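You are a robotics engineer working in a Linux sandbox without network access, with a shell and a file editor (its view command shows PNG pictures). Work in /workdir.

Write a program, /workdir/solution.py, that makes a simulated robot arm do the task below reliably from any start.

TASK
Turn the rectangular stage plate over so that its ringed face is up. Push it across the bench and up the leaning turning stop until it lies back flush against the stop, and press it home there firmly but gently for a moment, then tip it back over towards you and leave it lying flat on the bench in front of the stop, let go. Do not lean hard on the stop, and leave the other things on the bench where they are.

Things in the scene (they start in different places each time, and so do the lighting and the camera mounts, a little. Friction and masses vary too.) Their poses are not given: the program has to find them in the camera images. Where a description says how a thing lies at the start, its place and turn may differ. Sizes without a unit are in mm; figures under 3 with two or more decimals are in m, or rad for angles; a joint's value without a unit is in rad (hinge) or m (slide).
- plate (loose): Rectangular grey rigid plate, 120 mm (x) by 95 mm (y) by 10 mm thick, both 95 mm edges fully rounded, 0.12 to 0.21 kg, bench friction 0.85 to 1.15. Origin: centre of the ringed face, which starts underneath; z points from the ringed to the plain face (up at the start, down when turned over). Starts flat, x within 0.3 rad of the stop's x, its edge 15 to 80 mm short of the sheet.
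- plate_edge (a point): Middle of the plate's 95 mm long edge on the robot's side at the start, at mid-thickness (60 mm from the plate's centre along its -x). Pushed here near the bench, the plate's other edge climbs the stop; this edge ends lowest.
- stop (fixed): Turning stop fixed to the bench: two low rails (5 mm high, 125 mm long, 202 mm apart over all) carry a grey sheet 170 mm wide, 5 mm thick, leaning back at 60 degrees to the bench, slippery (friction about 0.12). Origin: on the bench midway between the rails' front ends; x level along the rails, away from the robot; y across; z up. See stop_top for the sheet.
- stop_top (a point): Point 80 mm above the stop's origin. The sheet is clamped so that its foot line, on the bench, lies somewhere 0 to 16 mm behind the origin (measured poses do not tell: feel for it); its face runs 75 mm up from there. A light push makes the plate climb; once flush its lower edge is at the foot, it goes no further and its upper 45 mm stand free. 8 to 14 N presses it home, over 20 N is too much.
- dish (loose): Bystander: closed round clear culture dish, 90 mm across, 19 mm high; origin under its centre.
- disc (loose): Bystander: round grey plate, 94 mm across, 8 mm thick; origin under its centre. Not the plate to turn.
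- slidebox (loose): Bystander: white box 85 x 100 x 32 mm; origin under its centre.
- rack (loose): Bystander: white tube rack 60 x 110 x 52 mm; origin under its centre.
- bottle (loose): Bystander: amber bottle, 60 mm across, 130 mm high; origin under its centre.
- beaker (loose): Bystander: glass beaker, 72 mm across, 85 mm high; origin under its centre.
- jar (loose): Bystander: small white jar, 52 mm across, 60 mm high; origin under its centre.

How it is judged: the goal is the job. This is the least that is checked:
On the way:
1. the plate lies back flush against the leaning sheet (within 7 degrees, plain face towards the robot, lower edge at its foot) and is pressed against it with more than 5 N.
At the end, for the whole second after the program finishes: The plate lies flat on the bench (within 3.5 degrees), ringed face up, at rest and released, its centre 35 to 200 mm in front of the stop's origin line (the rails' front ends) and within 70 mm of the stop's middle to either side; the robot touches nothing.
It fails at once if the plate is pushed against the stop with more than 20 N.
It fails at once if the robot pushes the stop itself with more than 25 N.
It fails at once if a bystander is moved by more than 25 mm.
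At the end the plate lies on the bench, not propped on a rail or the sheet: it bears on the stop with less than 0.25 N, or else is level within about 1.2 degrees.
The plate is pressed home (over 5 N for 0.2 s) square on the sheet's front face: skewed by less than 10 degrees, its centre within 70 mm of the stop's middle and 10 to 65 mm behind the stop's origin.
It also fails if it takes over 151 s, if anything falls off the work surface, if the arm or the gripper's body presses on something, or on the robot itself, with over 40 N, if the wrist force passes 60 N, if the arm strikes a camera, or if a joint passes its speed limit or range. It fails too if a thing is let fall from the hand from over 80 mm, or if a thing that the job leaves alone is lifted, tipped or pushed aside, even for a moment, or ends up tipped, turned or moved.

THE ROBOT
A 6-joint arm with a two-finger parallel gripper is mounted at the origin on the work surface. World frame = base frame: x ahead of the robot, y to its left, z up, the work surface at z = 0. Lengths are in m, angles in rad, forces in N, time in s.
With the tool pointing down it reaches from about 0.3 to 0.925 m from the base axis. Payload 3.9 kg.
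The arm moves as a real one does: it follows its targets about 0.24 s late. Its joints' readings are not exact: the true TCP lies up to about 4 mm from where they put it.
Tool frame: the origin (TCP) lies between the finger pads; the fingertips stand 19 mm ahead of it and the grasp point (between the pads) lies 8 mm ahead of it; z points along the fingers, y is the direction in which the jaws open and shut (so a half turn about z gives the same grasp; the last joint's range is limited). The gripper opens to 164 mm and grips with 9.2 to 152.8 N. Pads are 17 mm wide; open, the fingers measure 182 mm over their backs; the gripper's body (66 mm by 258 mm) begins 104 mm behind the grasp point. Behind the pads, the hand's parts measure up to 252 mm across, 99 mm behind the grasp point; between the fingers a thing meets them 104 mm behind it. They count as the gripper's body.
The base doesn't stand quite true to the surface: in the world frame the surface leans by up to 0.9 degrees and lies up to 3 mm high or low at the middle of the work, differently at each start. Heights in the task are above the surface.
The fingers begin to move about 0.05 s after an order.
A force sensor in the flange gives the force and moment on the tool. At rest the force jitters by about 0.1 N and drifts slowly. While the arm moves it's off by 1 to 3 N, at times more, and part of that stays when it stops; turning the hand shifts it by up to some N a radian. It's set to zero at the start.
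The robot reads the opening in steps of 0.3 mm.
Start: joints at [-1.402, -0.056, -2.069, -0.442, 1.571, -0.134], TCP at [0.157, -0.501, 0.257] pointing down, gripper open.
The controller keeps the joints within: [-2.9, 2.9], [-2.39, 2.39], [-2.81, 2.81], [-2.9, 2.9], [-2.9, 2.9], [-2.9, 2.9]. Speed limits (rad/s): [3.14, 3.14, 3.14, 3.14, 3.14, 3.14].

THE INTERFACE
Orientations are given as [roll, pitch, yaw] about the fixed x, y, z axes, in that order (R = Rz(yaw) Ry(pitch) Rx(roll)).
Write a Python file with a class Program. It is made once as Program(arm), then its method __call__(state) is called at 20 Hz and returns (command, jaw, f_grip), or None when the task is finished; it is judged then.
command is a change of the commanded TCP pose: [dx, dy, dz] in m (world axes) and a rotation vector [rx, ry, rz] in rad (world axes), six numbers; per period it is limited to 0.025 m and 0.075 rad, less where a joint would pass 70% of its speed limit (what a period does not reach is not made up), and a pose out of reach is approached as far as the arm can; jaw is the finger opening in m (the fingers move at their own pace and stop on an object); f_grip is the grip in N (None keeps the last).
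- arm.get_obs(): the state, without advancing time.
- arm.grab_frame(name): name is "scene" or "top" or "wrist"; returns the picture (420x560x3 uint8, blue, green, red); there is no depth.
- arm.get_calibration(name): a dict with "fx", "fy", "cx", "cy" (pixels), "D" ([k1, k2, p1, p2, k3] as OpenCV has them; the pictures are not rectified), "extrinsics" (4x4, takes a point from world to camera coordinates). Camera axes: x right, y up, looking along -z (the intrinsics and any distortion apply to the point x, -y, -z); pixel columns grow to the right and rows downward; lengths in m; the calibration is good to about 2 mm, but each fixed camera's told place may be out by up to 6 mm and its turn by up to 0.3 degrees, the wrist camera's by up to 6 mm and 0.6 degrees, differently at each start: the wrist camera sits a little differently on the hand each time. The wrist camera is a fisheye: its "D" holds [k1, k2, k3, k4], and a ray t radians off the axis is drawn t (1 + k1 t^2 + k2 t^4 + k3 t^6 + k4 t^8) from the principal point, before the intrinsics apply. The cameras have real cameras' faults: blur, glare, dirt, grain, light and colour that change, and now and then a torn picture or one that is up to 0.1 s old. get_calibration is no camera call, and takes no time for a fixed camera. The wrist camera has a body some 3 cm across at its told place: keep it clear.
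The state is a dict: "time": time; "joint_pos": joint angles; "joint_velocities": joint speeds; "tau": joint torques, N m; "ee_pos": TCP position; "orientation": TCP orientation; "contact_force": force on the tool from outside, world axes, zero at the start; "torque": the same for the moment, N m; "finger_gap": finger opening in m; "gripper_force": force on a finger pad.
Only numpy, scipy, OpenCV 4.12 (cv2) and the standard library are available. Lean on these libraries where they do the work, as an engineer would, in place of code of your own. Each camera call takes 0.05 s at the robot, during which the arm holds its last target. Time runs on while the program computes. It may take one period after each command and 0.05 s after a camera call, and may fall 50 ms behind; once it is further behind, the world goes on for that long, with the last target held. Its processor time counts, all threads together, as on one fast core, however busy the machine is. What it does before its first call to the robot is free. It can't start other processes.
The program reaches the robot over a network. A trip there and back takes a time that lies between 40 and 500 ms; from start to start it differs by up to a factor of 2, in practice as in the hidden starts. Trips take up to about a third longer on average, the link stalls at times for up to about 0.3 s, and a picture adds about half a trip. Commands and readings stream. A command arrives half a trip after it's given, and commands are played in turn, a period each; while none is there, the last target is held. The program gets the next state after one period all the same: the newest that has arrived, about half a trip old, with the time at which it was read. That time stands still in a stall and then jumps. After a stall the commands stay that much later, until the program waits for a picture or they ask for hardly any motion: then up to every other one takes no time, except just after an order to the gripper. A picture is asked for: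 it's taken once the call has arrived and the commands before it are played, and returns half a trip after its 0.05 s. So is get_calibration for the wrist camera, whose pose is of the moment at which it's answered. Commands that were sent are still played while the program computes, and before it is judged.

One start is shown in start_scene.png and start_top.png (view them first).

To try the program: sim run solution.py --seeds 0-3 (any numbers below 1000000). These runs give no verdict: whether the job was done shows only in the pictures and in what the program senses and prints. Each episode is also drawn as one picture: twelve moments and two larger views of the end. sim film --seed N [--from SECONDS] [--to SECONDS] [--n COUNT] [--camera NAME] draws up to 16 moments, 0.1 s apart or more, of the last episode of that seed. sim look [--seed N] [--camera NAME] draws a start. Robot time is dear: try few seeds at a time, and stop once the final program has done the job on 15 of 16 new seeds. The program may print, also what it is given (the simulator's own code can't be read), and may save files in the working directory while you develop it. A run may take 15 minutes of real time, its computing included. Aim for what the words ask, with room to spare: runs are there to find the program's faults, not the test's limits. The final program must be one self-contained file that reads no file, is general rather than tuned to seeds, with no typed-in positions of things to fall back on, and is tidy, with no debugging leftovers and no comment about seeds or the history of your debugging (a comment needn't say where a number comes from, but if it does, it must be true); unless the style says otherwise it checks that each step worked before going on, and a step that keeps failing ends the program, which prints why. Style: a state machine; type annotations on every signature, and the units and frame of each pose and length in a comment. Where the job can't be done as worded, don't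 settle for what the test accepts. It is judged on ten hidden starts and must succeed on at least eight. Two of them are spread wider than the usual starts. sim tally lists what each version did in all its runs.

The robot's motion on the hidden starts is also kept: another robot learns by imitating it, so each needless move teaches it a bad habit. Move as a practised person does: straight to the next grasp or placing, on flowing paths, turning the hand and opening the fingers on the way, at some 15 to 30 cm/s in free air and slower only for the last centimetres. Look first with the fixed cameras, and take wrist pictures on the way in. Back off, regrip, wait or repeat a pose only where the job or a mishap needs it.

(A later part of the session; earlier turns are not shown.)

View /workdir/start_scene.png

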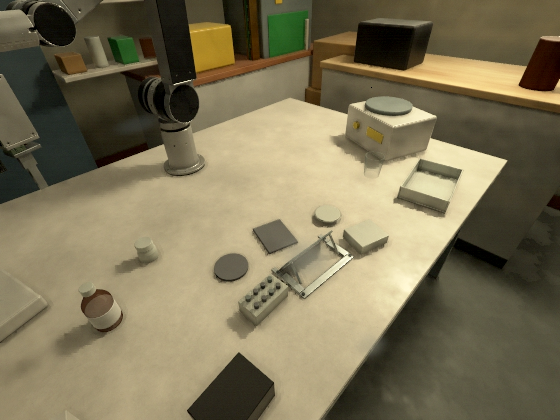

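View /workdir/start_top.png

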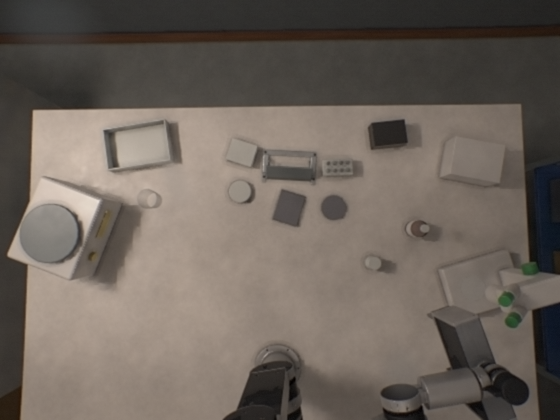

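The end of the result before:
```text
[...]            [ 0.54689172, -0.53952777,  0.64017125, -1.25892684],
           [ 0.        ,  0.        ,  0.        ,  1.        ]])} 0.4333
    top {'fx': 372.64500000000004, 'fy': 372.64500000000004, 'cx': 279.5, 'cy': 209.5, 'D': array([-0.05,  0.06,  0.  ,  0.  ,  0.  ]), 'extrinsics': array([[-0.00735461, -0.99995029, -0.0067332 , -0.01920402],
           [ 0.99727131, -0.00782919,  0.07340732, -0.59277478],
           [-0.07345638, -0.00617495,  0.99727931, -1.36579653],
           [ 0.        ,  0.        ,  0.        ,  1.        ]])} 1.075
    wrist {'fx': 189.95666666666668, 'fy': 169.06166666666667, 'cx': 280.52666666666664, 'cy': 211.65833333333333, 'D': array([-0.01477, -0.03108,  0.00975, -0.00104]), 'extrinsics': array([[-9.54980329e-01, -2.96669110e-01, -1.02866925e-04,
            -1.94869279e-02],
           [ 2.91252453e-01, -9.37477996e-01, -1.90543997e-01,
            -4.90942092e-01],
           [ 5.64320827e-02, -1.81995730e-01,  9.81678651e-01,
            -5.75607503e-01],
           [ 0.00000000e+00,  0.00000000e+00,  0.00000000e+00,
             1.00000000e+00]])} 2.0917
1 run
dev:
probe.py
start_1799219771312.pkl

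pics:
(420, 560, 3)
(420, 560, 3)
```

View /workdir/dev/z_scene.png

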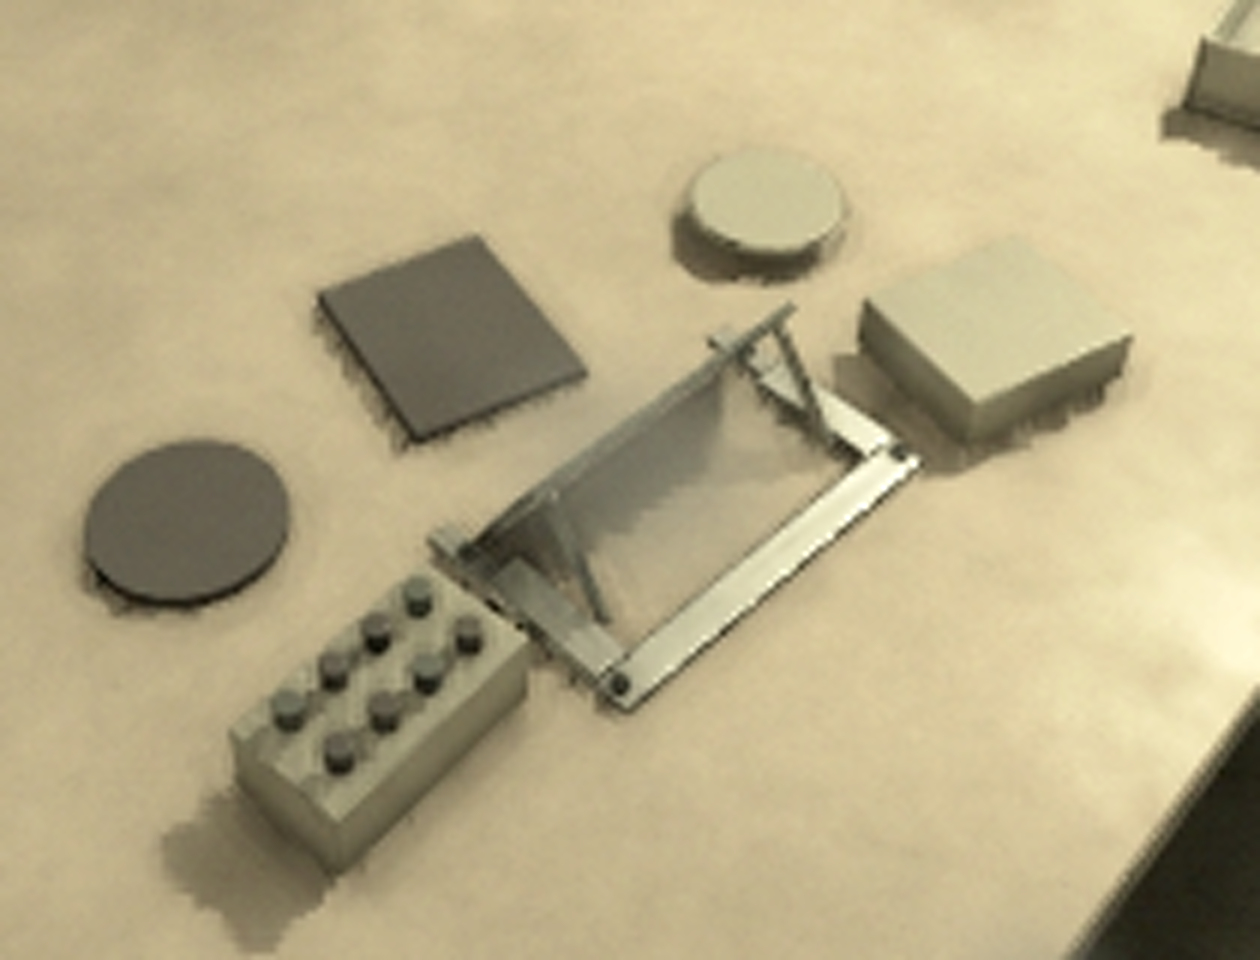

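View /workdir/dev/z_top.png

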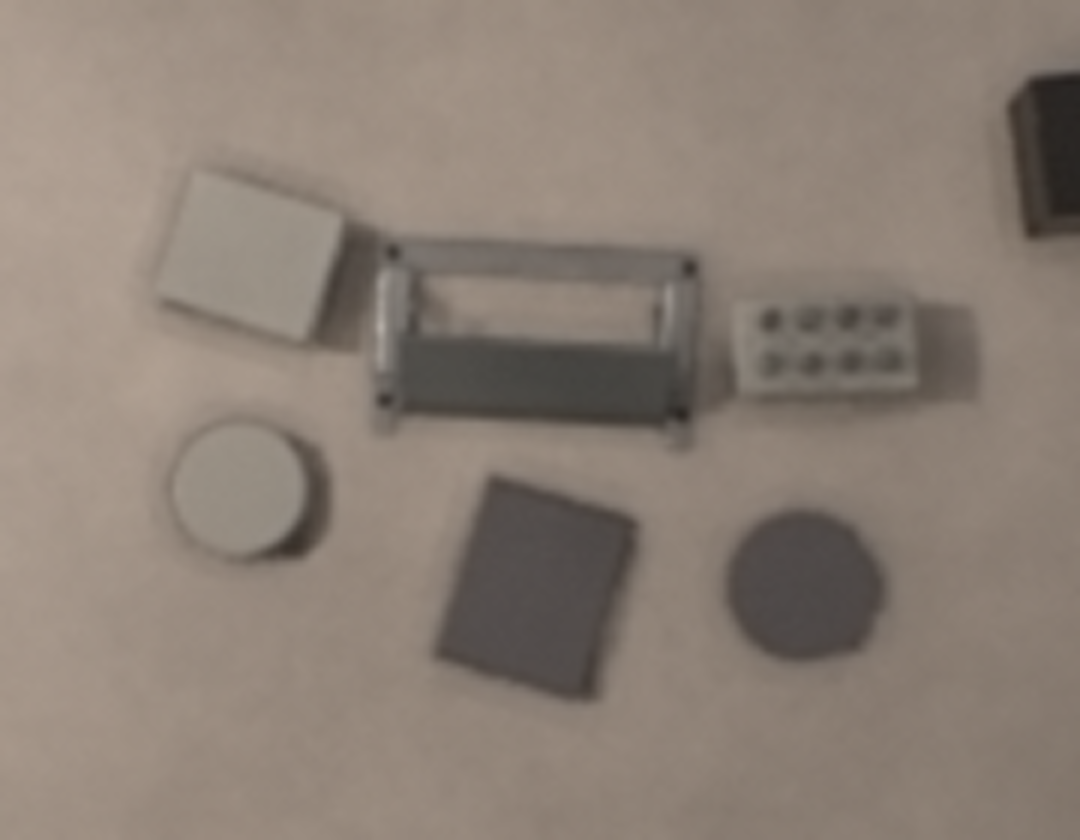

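```bash
cd /workdir; sim look --seed 1; sim look --seed 1 --camera top; sim look --seed 1 --camera wrist; ls -la . pics; sim tally
```

```text
picture: /workdir/pics/look_1.png
picture: /workdir/pics/look_2.png
picture: /workdir/pics/look_3.png
.:
total 564
drwxr-xr-x  4 agent agent   4096 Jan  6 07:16 .
drwxr-xr-x 23 root  root    4096 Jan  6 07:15 ..
drwxr-xr-x  2 agent agent   4096 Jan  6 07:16 dev
drwxr-xr-x  2 agent agent   4096 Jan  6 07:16 pics
-rw-r--r--  1 agent agent 333041 Jan  1  1970 start_scene.png
-rw-r--r--  1 agent agent 222935 Jan  1  1970 start_top.png

pics:
total 852
drwxr-xr-x 2 agent agent   4096 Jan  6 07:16 .
drwxr-xr-x 4 agent agent   4096 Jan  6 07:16 ..
-rw-r--r-- 1 agent agent 257995 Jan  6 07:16 look_1.png
-rw-r--r-- 1 agent agent 216477 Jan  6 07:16 look_2.png
-rw-r--r-- 1 agent agent 385072 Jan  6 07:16 look_3.png
version 1, dev/probe.py: 1 runs, on seeds 0; peak wrist force 0 N, highest fall 0 mm, largest shift of a thing to be left alone 0 mm
The program as it stands hasn't run.
```

```bash
cd /workdir; for s in 2 3 4 5 6 7 8 9 10 11 12; do sim look --seed $s --camera top; done; python3 -c "
import cv2,numpy as np
f=['pics/look_2.png']+['pics/look_%d.png'%i for i in range(4,15)]
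I=[cv2.imread(x) for x in f]; print(I[0].shape)
cv2.imwrite('dev/m.png',np.vstack([np.hstack(I[i:i+3]) for i in range(0,12,3)]))
"
```

View /workdir/dev/m.png

View /workdir/pics/look_3.png

```text
picture: /workdir/pics/look_4.png
picture: /workdir/pics/look_5.png
picture: /workdir/pics/look_6.png
picture: /workdir/pics/look_7.png
picture: /workdir/pics/look_8.png
picture: /workdir/pics/look_9.png
picture: /workdir/pics/look_10.png
picture: /workdir/pics/look_11.png
picture: /workdir/pics/look_12.png
picture: /workdir/pics/look_13.png
picture: /workdir/pics/look_14.png
(420, 560, 3)
```

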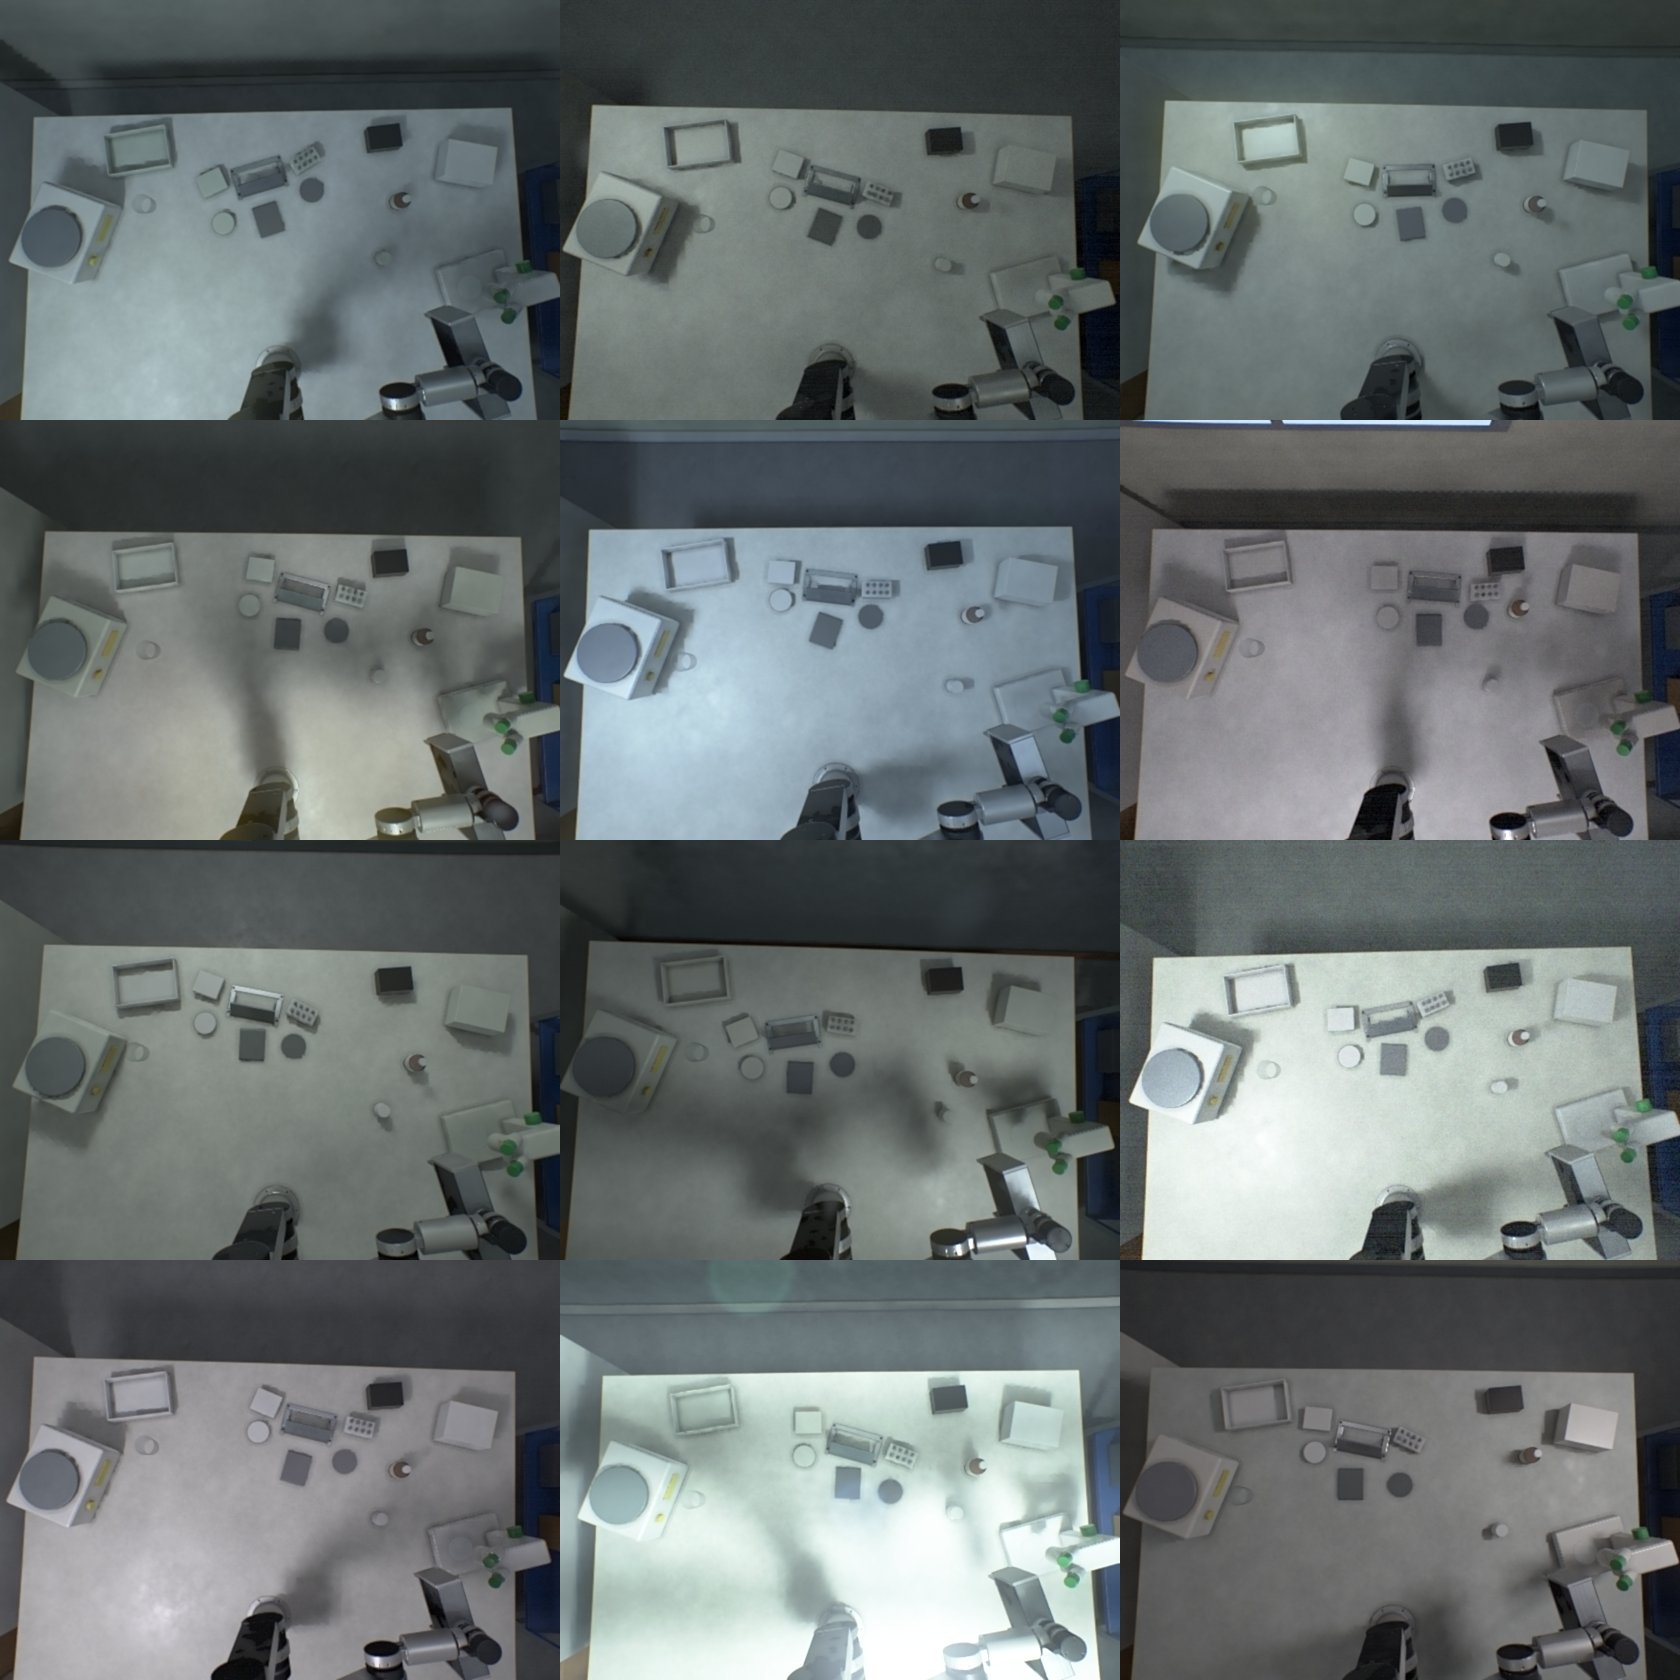

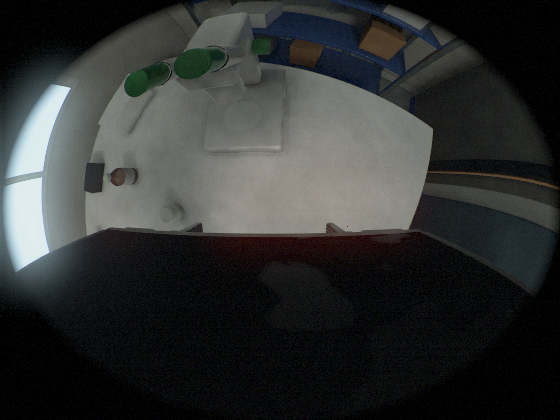

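```bash
cd /workdir; mv dev/start_1*.pkl dev/s0.pkl; cat > dev/rect.py <<'E'
import numpy as np, cv2, pickle
from scipy.spatial.transform import Rotation as R
def proj(c,P,fish=False):
    P=np.asarray(P,float); sh=P.shape[:-1]
    q=(P.reshape(-1,3)@c['extrinsics'][:3,:3].T+c['extrinsics'][:3,3])*[1,-1,-1]
    K=np.array([[c['fx'],0,c['cx']],[0,c['fy'],c['cy']],[0,0,1]])
    f=cv2.fisheye.projectPoints if len(c['D'])==4 else cv2.projectPoints
    return f(q.reshape(-1,1,3),np.zeros(3),np.zeros(3),K,np.array(c['D'],float))[0].reshape(sh+(2,))
def rect(img,c,x0,x1,y0,y1,res,z=0):
    X,Y=np.meshgrid(np.arange(x1,x0,-res),np.arange(y1,y0,-res),indexing='ij')
    uv=proj(c,np.dstack([X,Y,X*0+z])).astype(np.float32)
    return cv2.remap(img,uv[...,0],uv[...,1],cv2.INTER_CUBIC)
if __name__=='__main__':
    d=pickle.load(open('dev/s0.pkl','rb'))
    for n in ('top','scene','wrist'):
        T=np.linalg.inv(d[n+'_c']['extrinsics']); print(n,T[:3,3])
    Rt=R.from_euler('xyz',d['st']['orientation']).as_matrix()
    print(Rt.T@(T[:3,3]-d['st']['ee_pos']), Rt.T@T[:3,:3])
    cv2.imwrite('dev/m.png',np.hstack([rect(d[n],d[n+'_c'],.4,.9,-.25,.25,.000625,.005) for n in ('top','scene')]))
E
python3 dev/rect.py
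```

View /workdir/dev/m.png

```text
top [ 0.49068957 -0.03227773  1.40546533]
scene [ 1.0639733  -0.49138735  0.64347084]
wrist [ 0.15686119 -0.57078669  0.47151352]
[ 0.06668865  0.02047589 -0.21471283] [[-1.60310481e-03  9.81936486e-01  1.89204035e-01]
 [ 9.99998712e-01  1.58993304e-03  2.21398439e-04]
 [-8.34225417e-05  1.89204146e-01 -9.81937770e-01]]
```

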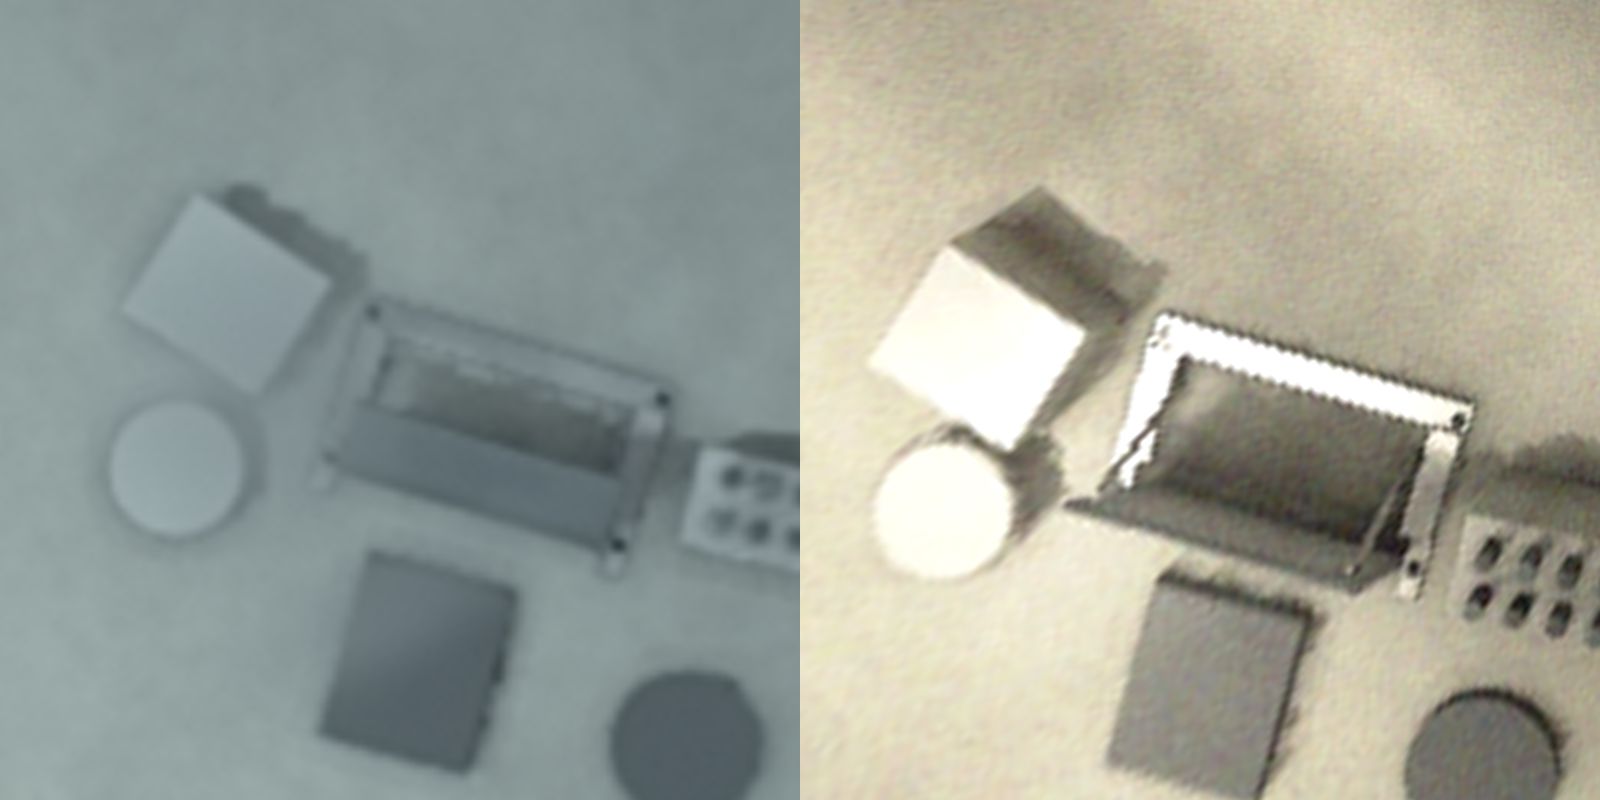

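```bash
cd /workdir; cat > dev/base.txt <<'E'
import numpy as np, cv2, pickle
from scipy.spatial.transform import Rotation as R
def down(yaw,pitch=0): return R.from_euler('z',yaw)*R.from_euler('y',pitch)*R.from_euler('x',np.pi)
class Base:
    def __init__(s, arm):
        s.arm=arm; s.g=None; s.log=[]; s.pics=[]; s.jaw=.164; s.f=None; s.tag=''
    def __call__(s, st):
        s.st=st
        if s.g is None:
            s.p=st['ee_pos'].copy(); s.r=R.from_euler('xyz',st['orientation']); s.g=s.run()
        s.log.append(dict(st,cp=s.p.copy(),tag=s.tag))
        try: p,r=next(s.g)
        except StopIteration:
            pickle.dump((s.log,s.pics),open('/workdir/dev/'+s.name+'.pkl','wb')); return None
        c=np.r_[p-s.p,(r*s.r.inv()).as_rotvec()]; s.p=np.array(p); s.r=r
        return c,s.jaw,s.f
    def move(s,p,r=None,T=1):
        p0,r0=s.p.copy(),s.r; r=r0 if r is None else r; w=(r*r0.inv()).as_rotvec(); n=int(T*20)
        for i in range(1,n+1):
            u=i/n; u=u*u*(3-2*u); yield p0+(np.array(p)-p0)*u, R.from_rotvec(w*u)*r0
    def wait(s,T):
        for i in range(int(T*20)): yield s.p,s.r
    def pic(s,*ns):
        for n in ns: s.pics.append((n,s.arm.grab_frame(n),s.arm.get_calibration(n),s.arm.get_obs()))
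E
cat dev/base.txt - > dev/e1.py <<'E'
class Program(Base):
    name='e1'
    def run(s):
        yaw=-.27; ex=np.array([np.cos(yaw),np.sin(yaw),0]); c=np.array([.482,-.011,0])
        s.jaw=.06; s.tag='go'
        yield from s.move([.45,-.02,.15],down(yaw),3)
        yield from s.wait(.8); s.pic('wrist','scene','top')
        yield from s.move(c-.09*ex+[0,0,.032],None,1.2)
        yield from s.wait(1); s.pic('wrist','scene')
        s.tag='touch'; f0=s.st['contact_force'].copy()
        while s.st['contact_force'][2]-f0[2]<3 and s.p[2]>.005: yield s.p-[0,0,.0001],s.r
        s.tag='hold'; yield from s.wait(1.5)
        for k in range(8):
            s.tag='up%d'%k; yield s.p+[0,0,.0004],s.r; yield from s.wait(.8)
        s.tag='tilt'
        yield from s.move([.52,-.02,.08],down(yaw),1.5)
        yield from s.wait(.8); s.pic('wrist')
        yield from s.move([.62,-.05,.14],down(yaw,.6),2)
        yield from s.wait(.8); s.pic('wrist','scene')
        yield from s.move([.55,-.05,.14],down(yaw,-.5),2)
        yield from s.wait(.8); s.pic('wrist','scene')
E
sim run dev/e1.py --seeds 0; cat > dev/show.py <<'E'
import pickle,sys,numpy as np,cv2
np.set_printoptions(precision=2,suppress=True,linewidth=200)
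L,P=pickle.load(open('dev/%s.pkl'%sys.argv[1],'rb'))
k=int(sys.argv[2])
for l in L[::k]: print('%.2f'%l['time'],l['tag'],l['cp']*1e3,l['ee_pos']*1e3,l['contact_force'],'%.1f'%(l['finger_gap']*1e3))
I=[p[1] for p in P]
while len(I)%3: I.append(I[0]*0)
if I: cv2.imwrite('dev/m.png',np.vstack([np.hstack(I[i:i+3]) for i in range(0,len(I),3)]))
E
python3 dev/show.py e1 3
```

View /workdir/dev/m.png

```text
seed 0: ran (36.89 s)
  peaks (forces smoothed over 0.04 s; joint_speed as a share of its limit): {'wrist_N': 49.38, 'joint_speed': 0.54}
seed 0 drawn, picture: /workdir/pics/film_2_0.png
1 run
0.00  [ 156.47 -500.73  256.9 ] [ 156.47 -500.73  256.9 ] [0. 0. 0.] 164.1
0.00 go [ 158.6  -497.25  256.12] [ 156.47 -500.73  256.9 ] [0. 0. 0.] 164.1
0.11 go [ 164.69 -487.27  253.9 ] [ 156.47 -500.73  256.89] [-0.04  0.1  -0.01] 164.1
0.25 go [ 174.3  -471.53  250.4 ] [ 156.47 -500.73  256.89] [-0.09 -0.17  0.  ] 164.1
0.40 go [ 187.   -450.74  245.78] [ 156.59 -500.57  256.9 ] [-0.28 -0.56  0.44] 147.9
0.55 go [ 202.33 -425.62  240.19] [ 158.85 -496.95  256.24] [-0.9  -0.77 -0.41] 125.9
0.71 go [ 219.87 -396.9   233.81] [ 164.9  -487.38  254.32] [-1.75 -0.99  0.23] 102.2
0.85 go [ 239.17 -365.29  226.78] [ 173.52 -473.67  251.42] [-0.97 -1.34  0.23] 81.2
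1.01 go [ 259.79 -331.52  219.27] [ 186.4  -453.05  246.94] [-1.39 -0.38 -0.3 ] 61.9
1.15 go [ 281.29 -296.3   211.44] [ 200.51 -430.44  241.99] [-1.8  -0.52 -0.08] 60.2
1.31 go [ 303.24 -260.37  203.45] [ 218.63 -401.28  235.54] [-4.    0.07 -0.37] 59.9
1.47 go [ 325.18 -224.43  195.46] [ 238.79 -368.79  228.32] [-3.54 -0.33 -0.19] 59.9
1.61 go [ 346.68 -189.22  187.63] [ 258.11 -337.58  221.32] [-4.09  0.43  0.37] 59.9
1.76 go [ 367.3  -155.45  180.12] [ 279.43 -303.03  213.55] [-5.09 -0.07 -0.81] 59.9
1.91 go [ 386.6  -123.84  173.09] [ 301.19 -267.66  205.56] [-5.32 -0.89 -0.1 ] 59.9
2.07 go [404.14 -95.11 166.7 ] [ 324.16 -230.23  197.46] [-6.35 -1.38 -0.56] 59.9
2.22 go [419.47 -70.   161.12] [ 345.01 -196.01  190.07] [-8.09 -1.79 -0.13] 59.9
2.35 go [432.17 -49.2  156.49] [ 362.77 -166.71  183.6 ] [-7.53 -1.58 -0.56] 59.9
2.52 go [441.78 -33.46 152.99] [ 383.92 -131.69  175.89] [-8.41 -2.02  0.1 ] 59.9
2.67 go [447.87 -23.49 150.77] [ 400.23 -102.22  168.45] [-8.92 -1.67 -0.66] 59.9
2.81 go [450. -20. 150.] [414.66 -77.94 163.13] [-9.   -2.33 -0.54] 59.9
2.96 go [450. -20. 150.] [427.52 -56.2  158.35] [-9.64 -2.41  0.1 ] 59.9
3.11 go [450. -20. 150.] [437.66 -39.36 154.69] [-9.14 -1.98 -0.46] 59.9
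3.25 go [450. -20. 150.] [444.54 -28.77 152.45] [-9.64 -2.96  0.1 ] 59.9
3.41 go [450. -20. 150.] [448.25 -23.02 151.17] [-10.68  -3.22  -0.23] 59.9
3.57 go [450. -20. 150.] [449.51 -21.14 150.77] [-10.57  -3.32  -0.09] 59.9
5.96 go [448.92 -19.35 147.68] [450.07 -20.4  150.6 ] [-10.65  -3.24  -0.5 ] 59.9
6.12 go [443.86 -16.3  136.77] [450.07 -20.39 150.6 ] [-10.5   -3.41  -0.35] 59.9
6.27 go [435.81 -11.44 119.41] [450.07 -20.4  150.6 ] [-10.46  -3.6   -0.28] 59.9
6.42 go [426.04  -5.56  98.36] [450.51 -20.42 150.72] [-10.42  -3.57   0.03] 59.9
6.57 go [415.85   0.59  76.39] [449.22 -19.48 147.38] [-10.17  -3.84   0.5 ] 59.9
6.71 go [406.51   6.22  56.26] [444.72 -16.85 137.77] [-9.12 -3.2   1.08] 59.9
6.88 go [399.32  10.56  40.74] [436.98 -12.04 120.1 ] [-9.46 -3.38  1.32] 59.9
7.03 go [395.54  12.84  32.6 ] [428.17  -6.57 100.1 ] [-9.67 -3.78  0.23] 59.9
7.17 go [395.26  13.01  32.  ] [418.65  -0.75  78.98] [-10.25  -2.65   0.23] 59.9
7.32 go [395.26  13.01  32.  ] [410.03   4.39  60.58] [-9.82 -2.94 -0.07] 59.9
7.47 go [395.26  13.01  32.  ] [402.53   8.72  45.42] [-10.1   -2.75  -0.49] 59.9
7.62 go [395.26  13.01  32.  ] [398.04  11.21  37.  ] [-9.93 -2.91 -0.45] 59.9
7.78 go [395.26  13.01  32.  ] [396.29  12.18  33.96] [-9.76 -2.75 -0.04] 59.9
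7.92 go [395.26  13.01  32.  ] [395.75  12.47  33.12] [-9.6  -2.98  0.3 ] 59.9
8.07 go [395.26  13.01  32.  ] [395.54  12.56  32.84] [-9.69 -3.08  0.34] 59.9
9.87 touch [395.26  13.01  31.7 ] [395.32  12.59  32.6 ] [-9.75 -3.28  0.27] 59.9
10.01 touch [395.26  13.01  31.4 ] [395.33  12.59  32.6 ] [-9.68 -3.3   0.56] 59.9
10.15 touch [395.26  13.01  31.1 ] [395.32  12.59  32.6 ] [-9.67 -3.27  0.43] 59.9
10.31 touch [395.26  13.01  30.8 ] [395.37  12.58  32.54] [-9.73 -3.46  0.35] 59.9
10.45 touch [395.26  13.01  30.5 ] [395.31  12.59  32.32] [-9.77 -3.05  0.33] 59.9
10.61 touch [395.26  13.01  30.2 ] [395.31  12.59  32.03] [-9.82 -3.24  0.39] 59.9
10.76 touch [395.26  13.01  29.9 ] [395.32  12.59  31.75] [-9.93 -3.32  0.61] 59.9
10.92 touch [395.26  13.01  29.6 ] [395.32  12.59  31.43] [-9.76 -3.06  0.59] 59.9
11.06 touch [395.26  13.01  29.3 ] [395.32  12.59  31.15] [-9.72 -3.3   0.37] 59.9
11.22 touch [395.26  13.01  29.  ] [395.33  12.59  30.84] [-10.28  -2.99  -0.2 ] 59.9
11.36 touch [395.26  13.01  28.7 ] [395.33  12.59  30.55] [-10.35  -3.12   0.13] 59.9
11.52 touch [395.26  13.01  28.4 ] [395.33  12.59  30.24] [-10.17  -3.1    0.13] 59.9
11.66 touch [395.26  13.01  28.1 ] [395.33  12.59  29.96] [-10.12  -3.15   0.4 ] 59.9
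11.80 touch [395.26  13.01  27.8 ] [395.33  12.59  29.67] [-9.76 -3.01  0.35] 59.9
11.97 touch [395.26  13.01  27.5 ] [395.33  12.59  29.33] [-9.84 -2.93  0.08] 59.9
12.12 touch [395.26  13.01  27.2 ] [395.33  12.58  29.04] [-9.64 -3.08  0.14] 59.9
12.25 touch [395.26  13.01  26.9 ] [395.33  12.59  28.77] [-9.8  -2.91  0.15] 59.9
12.42 touch [395.26  13.01  26.6 ] [395.33  12.58  28.44] [-10.27  -2.91   0.03] 59.9
12.56 touch [395.26  13.01  26.3 ] [395.32  12.58  28.16] [-9.94 -2.88  0.28] 59.9
12.71 touch [395.26  13.01  26.  ] [395.33  12.59  27.85] [-9.78 -2.9   0.32] 59.9
12.86 touch [395.26  13.01  25.7 ] [395.32  12.59  27.55] [-9.79 -2.94  0.19] 59.9
13.00 touch [395.26  13.01  25.4 ] [395.33  12.59  27.27] [-9.67 -3.1   0.32] 59.9
13.16 touch [395.26  13.01  25.1 ] [395.33  12.59  26.96] [-9.75 -3.12  0.47] 59.9
13.31 touch [395.26  13.01  24.8 ] [395.33  12.58  26.66] [-9.88 -3.23  0.34] 59.9
13.45 touch [395.26  13.01  24.5 ] [395.33  12.59  26.37] [-10.35  -2.98   0.61] 59.9
13.61 touch [395.26  13.01  24.2 ] [395.32  12.59  26.05] [-10.12  -2.97   0.53] 59.9
13.76 touch [395.26  13.01  23.9 ] [395.32  12.59  25.75] [-10.04  -3.16   0.25] 59.9
13.91 touch [395.26  13.01  23.6 ] [395.32  12.59  25.46] [-10.14  -3.02   0.64] 59.9
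14.05 touch [395.26  13.01  23.3 ] [395.33  12.59  25.19] [-10.42  -2.78   0.44] 59.9
14.21 touch [395.26  13.01  23.  ] [395.32  12.59  24.87] [-10.17  -2.99   0.65] 59.9
14.35 touch [395.26  13.01  22.7 ] [395.33  12.59  24.59] [-10.17  -3.08   0.54] 59.9
14.51 touch [395.26  13.01  22.4 ] [395.33  12.62  24.27] [-10.19  -2.95   0.71] 59.9
14.66 touch [395.26  13.01  22.1 ] [395.33  12.62  23.97] [-10.37  -3.2    0.23] 59.9
14.81 touch [395.26  13.01  21.8 ] [395.35  12.63  23.72] [-12.65  -3.09   5.61] 59.9
14.97 hold [395.26  13.01  21.8 ] [395.4   12.63  23.64] [-18.45  -3.64  16.26] 59.9
15.10 hold [395.26  13.01  21.8 ] [395.44  12.65  23.58] [-22.83  -3.67  24.87] 59.9
15.25 hold [395.26  13.01  21.8 ] [395.47  12.66  23.5 ] [-28.05  -4.65  34.55] 59.9
15.41 hold [395.26  13.01  21.8 ] [395.51  12.67  23.45] [-31.52  -5.17  41.18] 59.9
15.57 hold [395.26  13.01  21.8 ] [395.52  12.68  23.43] [-32.68  -5.15  43.16] 59.9
15.71 hold [395.26  13.01  21.8 ] [395.53  12.67  23.43] [-32.91  -5.06  43.84] 59.9
15.87 hold [395.26  13.01  21.8 ] [395.53  12.67  23.43] [-33.15  -5.1   43.95] 59.9
16.00 hold [395.26  13.01  21.8 ] [395.53  12.68  23.43] [-32.94  -5.2   43.99] 59.9
16.16 hold [395.26  13.01  21.8 ] [395.52  12.68  23.42] [-33.07  -5.02  43.9 ] 59.9
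16.32 hold [395.26  13.01  21.8 ] [395.52  12.67  23.42] [-33.28  -5.1   43.95] 59.9
16.45 up0 [395.26  13.01  22.2 ] [395.52  12.67  23.42] [-33.14  -5.15  43.9 ] 59.9
16.61 up0 [395.26  13.01  22.2 ] [395.52  12.68  23.42] [-33.02  -5.12  43.83] 59.9
16.77 up0 [395.26  13.01  22.2 ] [395.53  12.68  23.43] [-33.21  -5.35  43.97] 59.9
16.90 up0 [395.26  13.01  22.2 ] [395.53  12.67  23.42] [-33.05  -5.05  44.05] 59.9
17.06 up0 [395.26  13.01  22.2 ] [395.49  12.68  23.45] [-29.75  -5.27  40.38] 59.9
17.21 up1 [395.26  13.01  22.6 ] [395.48  12.68  23.47] [-27.64  -5.55  37.8 ] 59.9
17.35 up1 [395.26  13.01  22.6 ] [395.47  12.68  23.47] [-27.05  -5.67  37.07] 59.9
17.51 up1 [395.26  13.01  22.6 ] [395.47  12.68  23.48] [-26.9   -5.91  36.91] 59.9
17.66 up1 [395.26  13.01  22.6 ] [395.45  12.68  23.48] [-25.68  -5.7   34.98] 59.9
17.81 up1 [395.26  13.01  22.6 ] [395.39  12.68  23.57] [-18.25  -5.99  24.48] 59.9
17.96 up1 [395.26  13.01  22.6 ] [395.38  12.67  23.59] [-16.78  -6.24  21.74] 59.9
18.11 up2 [395.26  13.01  23.  ] [395.38  12.68  23.6 ] [-16.32  -6.1   21.06] 59.9
18.26 up2 [395.26  13.01  23.  ] [395.37  12.68  23.6 ] [-16.23  -6.21  21.02] 59.9
18.42 up2 [395.26  13.01  23.  ] [395.38  12.68  23.6 ] [-16.2   -6.19  20.68] 59.9
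18.56 up2 [395.26  13.01  23.  ] [395.35  12.68  23.63] [-14.36  -6.24  16.77] 59.9
18.71 up2 [395.26  13.01  23.  ] [395.32  12.68  23.68] [-11.37  -6.1   11.29] 59.9
18.86 up2 [395.26  13.01  23.  ] [395.31  12.68  23.69] [-10.41  -5.99   9.38] 59.9
19.01 up3 [395.26  13.01  23.4 ] [395.31  12.67  23.7 ] [-10.18  -6.14   8.56] 59.9
19.16 up3 [395.26  13.01  23.4 ] [395.31  12.67  23.7 ] [-10.02  -6.18   8.59] 59.9
19.30 up3 [395.26  13.01  23.4 ] [395.31  12.67  23.7 ] [-10.09  -6.09   8.55] 59.9
19.47 up3 [395.26  13.01  23.4 ] [395.22  12.7   23.73] [-7.63 -4.59  3.75] 59.9
19.62 up3 [395.26  13.01  23.4 ] [395.07  12.73  23.74] [-7.53 -3.41  3.13] 59.9
19.76 up4 [395.26  13.01  23.8 ] [394.98  12.75  23.75] [-8.22 -3.15  2.03] 59.9
19.91 up4 [395.26  13.01  23.8 ] [394.96  12.75  23.76] [-8.92 -3.1   1.54] 59.9
20.06 up4 [395.26  13.01  23.8 ] [394.95  12.75  23.77] [-9.27 -3.07  1.05] 59.9
20.20 up4 [395.26  13.01  23.8 ] [394.98  12.74  23.8 ] [-9.77 -3.03  0.44] 59.9
20.36 up4 [395.26  13.01  23.8 ] [395.13  12.72  24.11] [-10.03  -2.99   0.22] 59.9
20.51 up4 [395.26  13.01  23.8 ] [395.25  12.71  24.3 ] [-9.71 -3.1   0.06] 59.9
20.67 up5 [395.26  13.01  24.2 ] [395.29  12.7   24.36] [-9.66 -3.02  0.06] 59.9
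20.81 up5 [395.26  13.01  24.2 ] [395.32  12.69  24.39] [-9.88 -3.09  0.01] 59.9
20.95 up5 [395.26  13.01  24.2 ] [395.31  12.7   24.39] [-9.72 -2.94  0.19] 59.9
21.11 up5 [395.26  13.01  24.2 ] [395.31  12.7   24.47] [-9.75 -3.24  0.26] 59.9
21.26 up5 [395.26  13.01  24.2 ] [395.34  12.69  24.69] [-9.75 -3.13  0.18] 59.9
21.41 up5 [395.26  13.01  24.2 ] [395.34  12.69  24.77] [-10.09  -2.68   0.43] 59.9
21.56 up6 [395.26  13.01  24.6 ] [395.33  12.7   24.79] [-9.84 -2.89  0.25] 59.9
21.71 up6 [395.26  13.01  24.6 ] [395.32  12.7   24.79] [-9.87 -2.86  0.02] 59.9
21.87 up6 [395.26  13.01  24.6 ] [395.33  12.7   24.8 ] [-9.72 -2.87  0.29] 59.9
22.01 up6 [395.26  13.01  24.6 ] [395.26  12.7   24.94] [-10.14  -2.73   0.14] 59.9
22.16 up6 [395.26  13.01  24.6 ] [395.36  12.69  25.13] [-10.07  -2.78   0.05] 59.9
22.31 up7 [395.26  13.01  25.  ] [395.35  12.69  25.19] [-10.01  -2.86  -0.09] 59.9
22.46 up7 [395.26  13.01  25.  ] [395.33  12.66  25.2 ] [-9.92 -2.59 -0.05] 59.9
22.61 up7 [395.26  13.01  25.  ] [395.33  12.66  25.2 ] [-10.15  -2.67   0.05] 59.9
22.76 up7 [395.26  13.01  25.  ] [395.32  12.66  25.22] [-10.22  -2.62   0.15] 59.9
22.91 up7 [395.26  13.01  25.  ] [395.3   12.66  25.42] [-10.1   -2.47   0.15] 59.9
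23.07 up7 [395.26  13.01  25.  ] [395.35  12.62  25.56] [-10.18  -2.99   0.12] 59.9
23.21 tilt [396.85  12.59  25.7 ] [395.34  12.6   25.59] [-9.96 -2.85  0.  ] 59.9
23.36 tilt [404.5   10.56  29.07] [395.33  12.59  25.6 ] [-9.95 -2.91  0.17] 59.9
23.52 tilt [417.14   7.22  34.65] [395.32  12.6   25.6 ] [-10.15  -2.69   0.08] 59.9
23.66 tilt [433.27   2.95  41.76] [395.44  12.58  25.65] [-10.35  -2.93  -0.09] 59.9
23.81 tilt [451.4   -1.85  49.75] [397.69  11.98  26.58] [-10.52  -2.65  -0.44] 59.9
23.96 tilt [470.03  -6.78  57.97] [404.49  10.2   29.44] [-10.35  -2.61  -0.8 ] 59.9
24.11 tilt [487.66 -11.44  65.74] [415.83   7.22  34.24] [-10.81  -2.14  -0.13] 59.9
24.26 tilt [502.8  -15.45  72.41] [430.73   3.3   40.62] [-10.15  -2.8   -0.45] 59.9
24.41 tilt [513.94 -18.4   77.33] [447.9   -1.23  48.1 ] [-10.86  -2.94  -0.21] 59.9
24.56 tilt [519.59 -19.89  79.82] [465.9   -5.98  56.07] [-10.44  -2.68   0.44] 59.9
24.71 tilt [520. -20.  80.] [483.21 -10.58  63.83] [-10.81  -3.23  -0.37] 59.9
24.86 tilt [520. -20.  80.] [498.41 -14.62  70.77] [-9.71 -2.79 -0.43] 59.9
25.02 tilt [520. -20.  80.] [510.71 -17.88  76.81] [-9.91 -3.42 -0.03] 59.9
25.16 tilt [520. -20.  80.] [516.57 -19.47  79.32] [-10.13  -3.27   0.02] 59.9
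25.31 tilt [520. -20.  80.] [518.87 -20.09  80.17] [-10.4   -2.87   0.12] 59.9
26.48 tilt [520.18 -20.06  80.11] [520.06 -20.41  80.6 ] [-10.47  -2.96   0.13] 59.9
26.62 tilt [522.8  -20.84  81.68] [520.07 -20.41  80.6 ] [-10.26  -3.25   0.19] 59.9
26.78 tilt [528.12 -22.43  84.87] [520.06 -20.41  80.6 ] [-10.32  -3.18   0.15] 59.9
26.92 tilt [535.62 -24.69  89.38] [520.06 -20.41  80.59] [-10.59  -3.02   0.01] 59.9
26.92 tilt [544.82 -27.45  94.89] [520.06 -20.41  80.59] [-10.59  -3.02   0.01] 59.9
27.23 tilt [555.2  -30.56 101.12] [523.14 -21.6   81.8 ] [-10.77  -2.6   -0.16] 59.9
27.38 tilt [566.25 -33.88 107.75] [526.46 -22.55  83.9 ] [-10.23  -2.98   0.03] 59.9
27.52 tilt [577.47 -37.24 114.49] [528.79 -23.14  85.36] [-10.86  -2.22   0.14] 59.9
27.68 tilt [588.36 -40.51 121.02] [535.45 -25.06  89.52] [-11.16  -2.57   0.06] 59.9
27.82 tilt [598.4  -43.52 127.04] [543.56 -27.43  93.99] [-10.51  -2.43   0.87] 59.9
27.98 tilt [607.09 -46.13 132.25] [554.15 -30.59 100.03] [-10.88  -3.05   1.3 ] 59.9
28.12 tilt [613.92 -48.18 136.36] [564.99 -33.83 106.43] [-10.38  -2.23   2.53] 59.9
28.28 tilt [618.4  -49.52 139.04] [576.67 -37.34 113.53] [-10.54  -2.75   2.9 ] 59.9
28.42 tilt [620. -50. 140.] [586.24 -40.24 119.44] [-10.94  -3.09   4.  ] 59.9
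28.57 tilt [620. -50. 140.] [596.79 -43.43 126.03] [-8.91 -3.24  3.69] 59.9
28.73 tilt [620. -50. 140.] [605.89 -46.2  131.78] [-9.85 -2.9   4.35] 59.9
28.88 tilt [620. -50. 140.] [612.3  -48.17 135.88] [-9.9  -3.67  4.95] 59.9
29.02 tilt [620. -50. 140.] [616.67 -49.52 138.73] [-8.72 -2.96  5.55] 59.9
29.18 tilt [620. -50. 140.] [619.01 -50.19 140.2 ] [-9.18 -3.57  5.27] 59.9
31.07 tilt [619.49 -50.   140.  ] [620.06 -50.4  140.6 ] [-9.27 -3.16  5.29] 59.9
31.22 tilt [616.99 -50.   140.  ] [620.06 -50.4  140.59] [-9.35 -3.23  5.33] 59.9
31.36 tilt [612.72 -50.   140.  ] [620.07 -50.39 140.6 ] [-9.34 -3.16  5.33] 59.9
31.52 tilt [607.03 -50.   140.  ] [620.12 -50.41 140.51] [-9.12 -3.27  5.34] 59.9
31.66 tilt [600.28 -50.   140.  ] [619.44 -50.28 140.11] [-8.73 -3.21  5.11] 59.9
31.81 tilt [592.82 -50.   140.  ] [617.39 -50.15 140.17] [-8.67 -3.28  5.42] 59.9
31.96 tilt [585. -50. 140.] [613.97 -50.34 140.12] [-8.9  -2.92  4.35] 59.9
32.10 tilt [577.18 -50.   140.  ] [609.53 -50.62 139.97] [-8.91 -2.98  3.78] 59.9
32.26 tilt [569.72 -50.   140.  ] [603.38 -51.05 139.62] [-8.79 -2.84  2.76] 59.9
32.41 tilt [562.97 -50.   140.  ] [596.71 -51.48 139.06] [-9.31 -2.36  1.87] 59.9
32.56 tilt [557.28 -50.   140.  ] [589.58 -51.6  138.35] [-9.7  -2.93  1.18] 59.9
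32.71 tilt [553.01 -50.   140.  ] [582.3  -51.67 137.61] [-9.5  -2.86  0.08] 59.9
32.87 tilt [550.51 -50.   140.  ] [574.87 -51.72 137.76] [-9.19 -3.43 -1.56] 59.9
33.01 tilt [550. -50. 140.] [568.38 -51.68 137.81] [-9.49 -3.18 -2.68] 59.9
33.16 tilt [550. -50. 140.] [562.05 -51.55 138.25] [-8.11 -2.77 -3.54] 59.9
33.31 tilt [550. -50. 140.] [556.76 -51.38 139.17] [-8.39 -2.77 -4.22] 59.9
33.46 tilt [550. -50. 140.] [553.14 -51.22 140.19] [-8.56 -2.86 -4.87] 59.9
33.61 tilt [550. -50. 140.] [551.46 -51.1  140.94] [-7.89 -3.5  -4.61] 59.9
33.76 tilt [550. -50. 140.] [550.66 -50.83 140.99] [-8.02 -3.27 -4.87] 59.9
```

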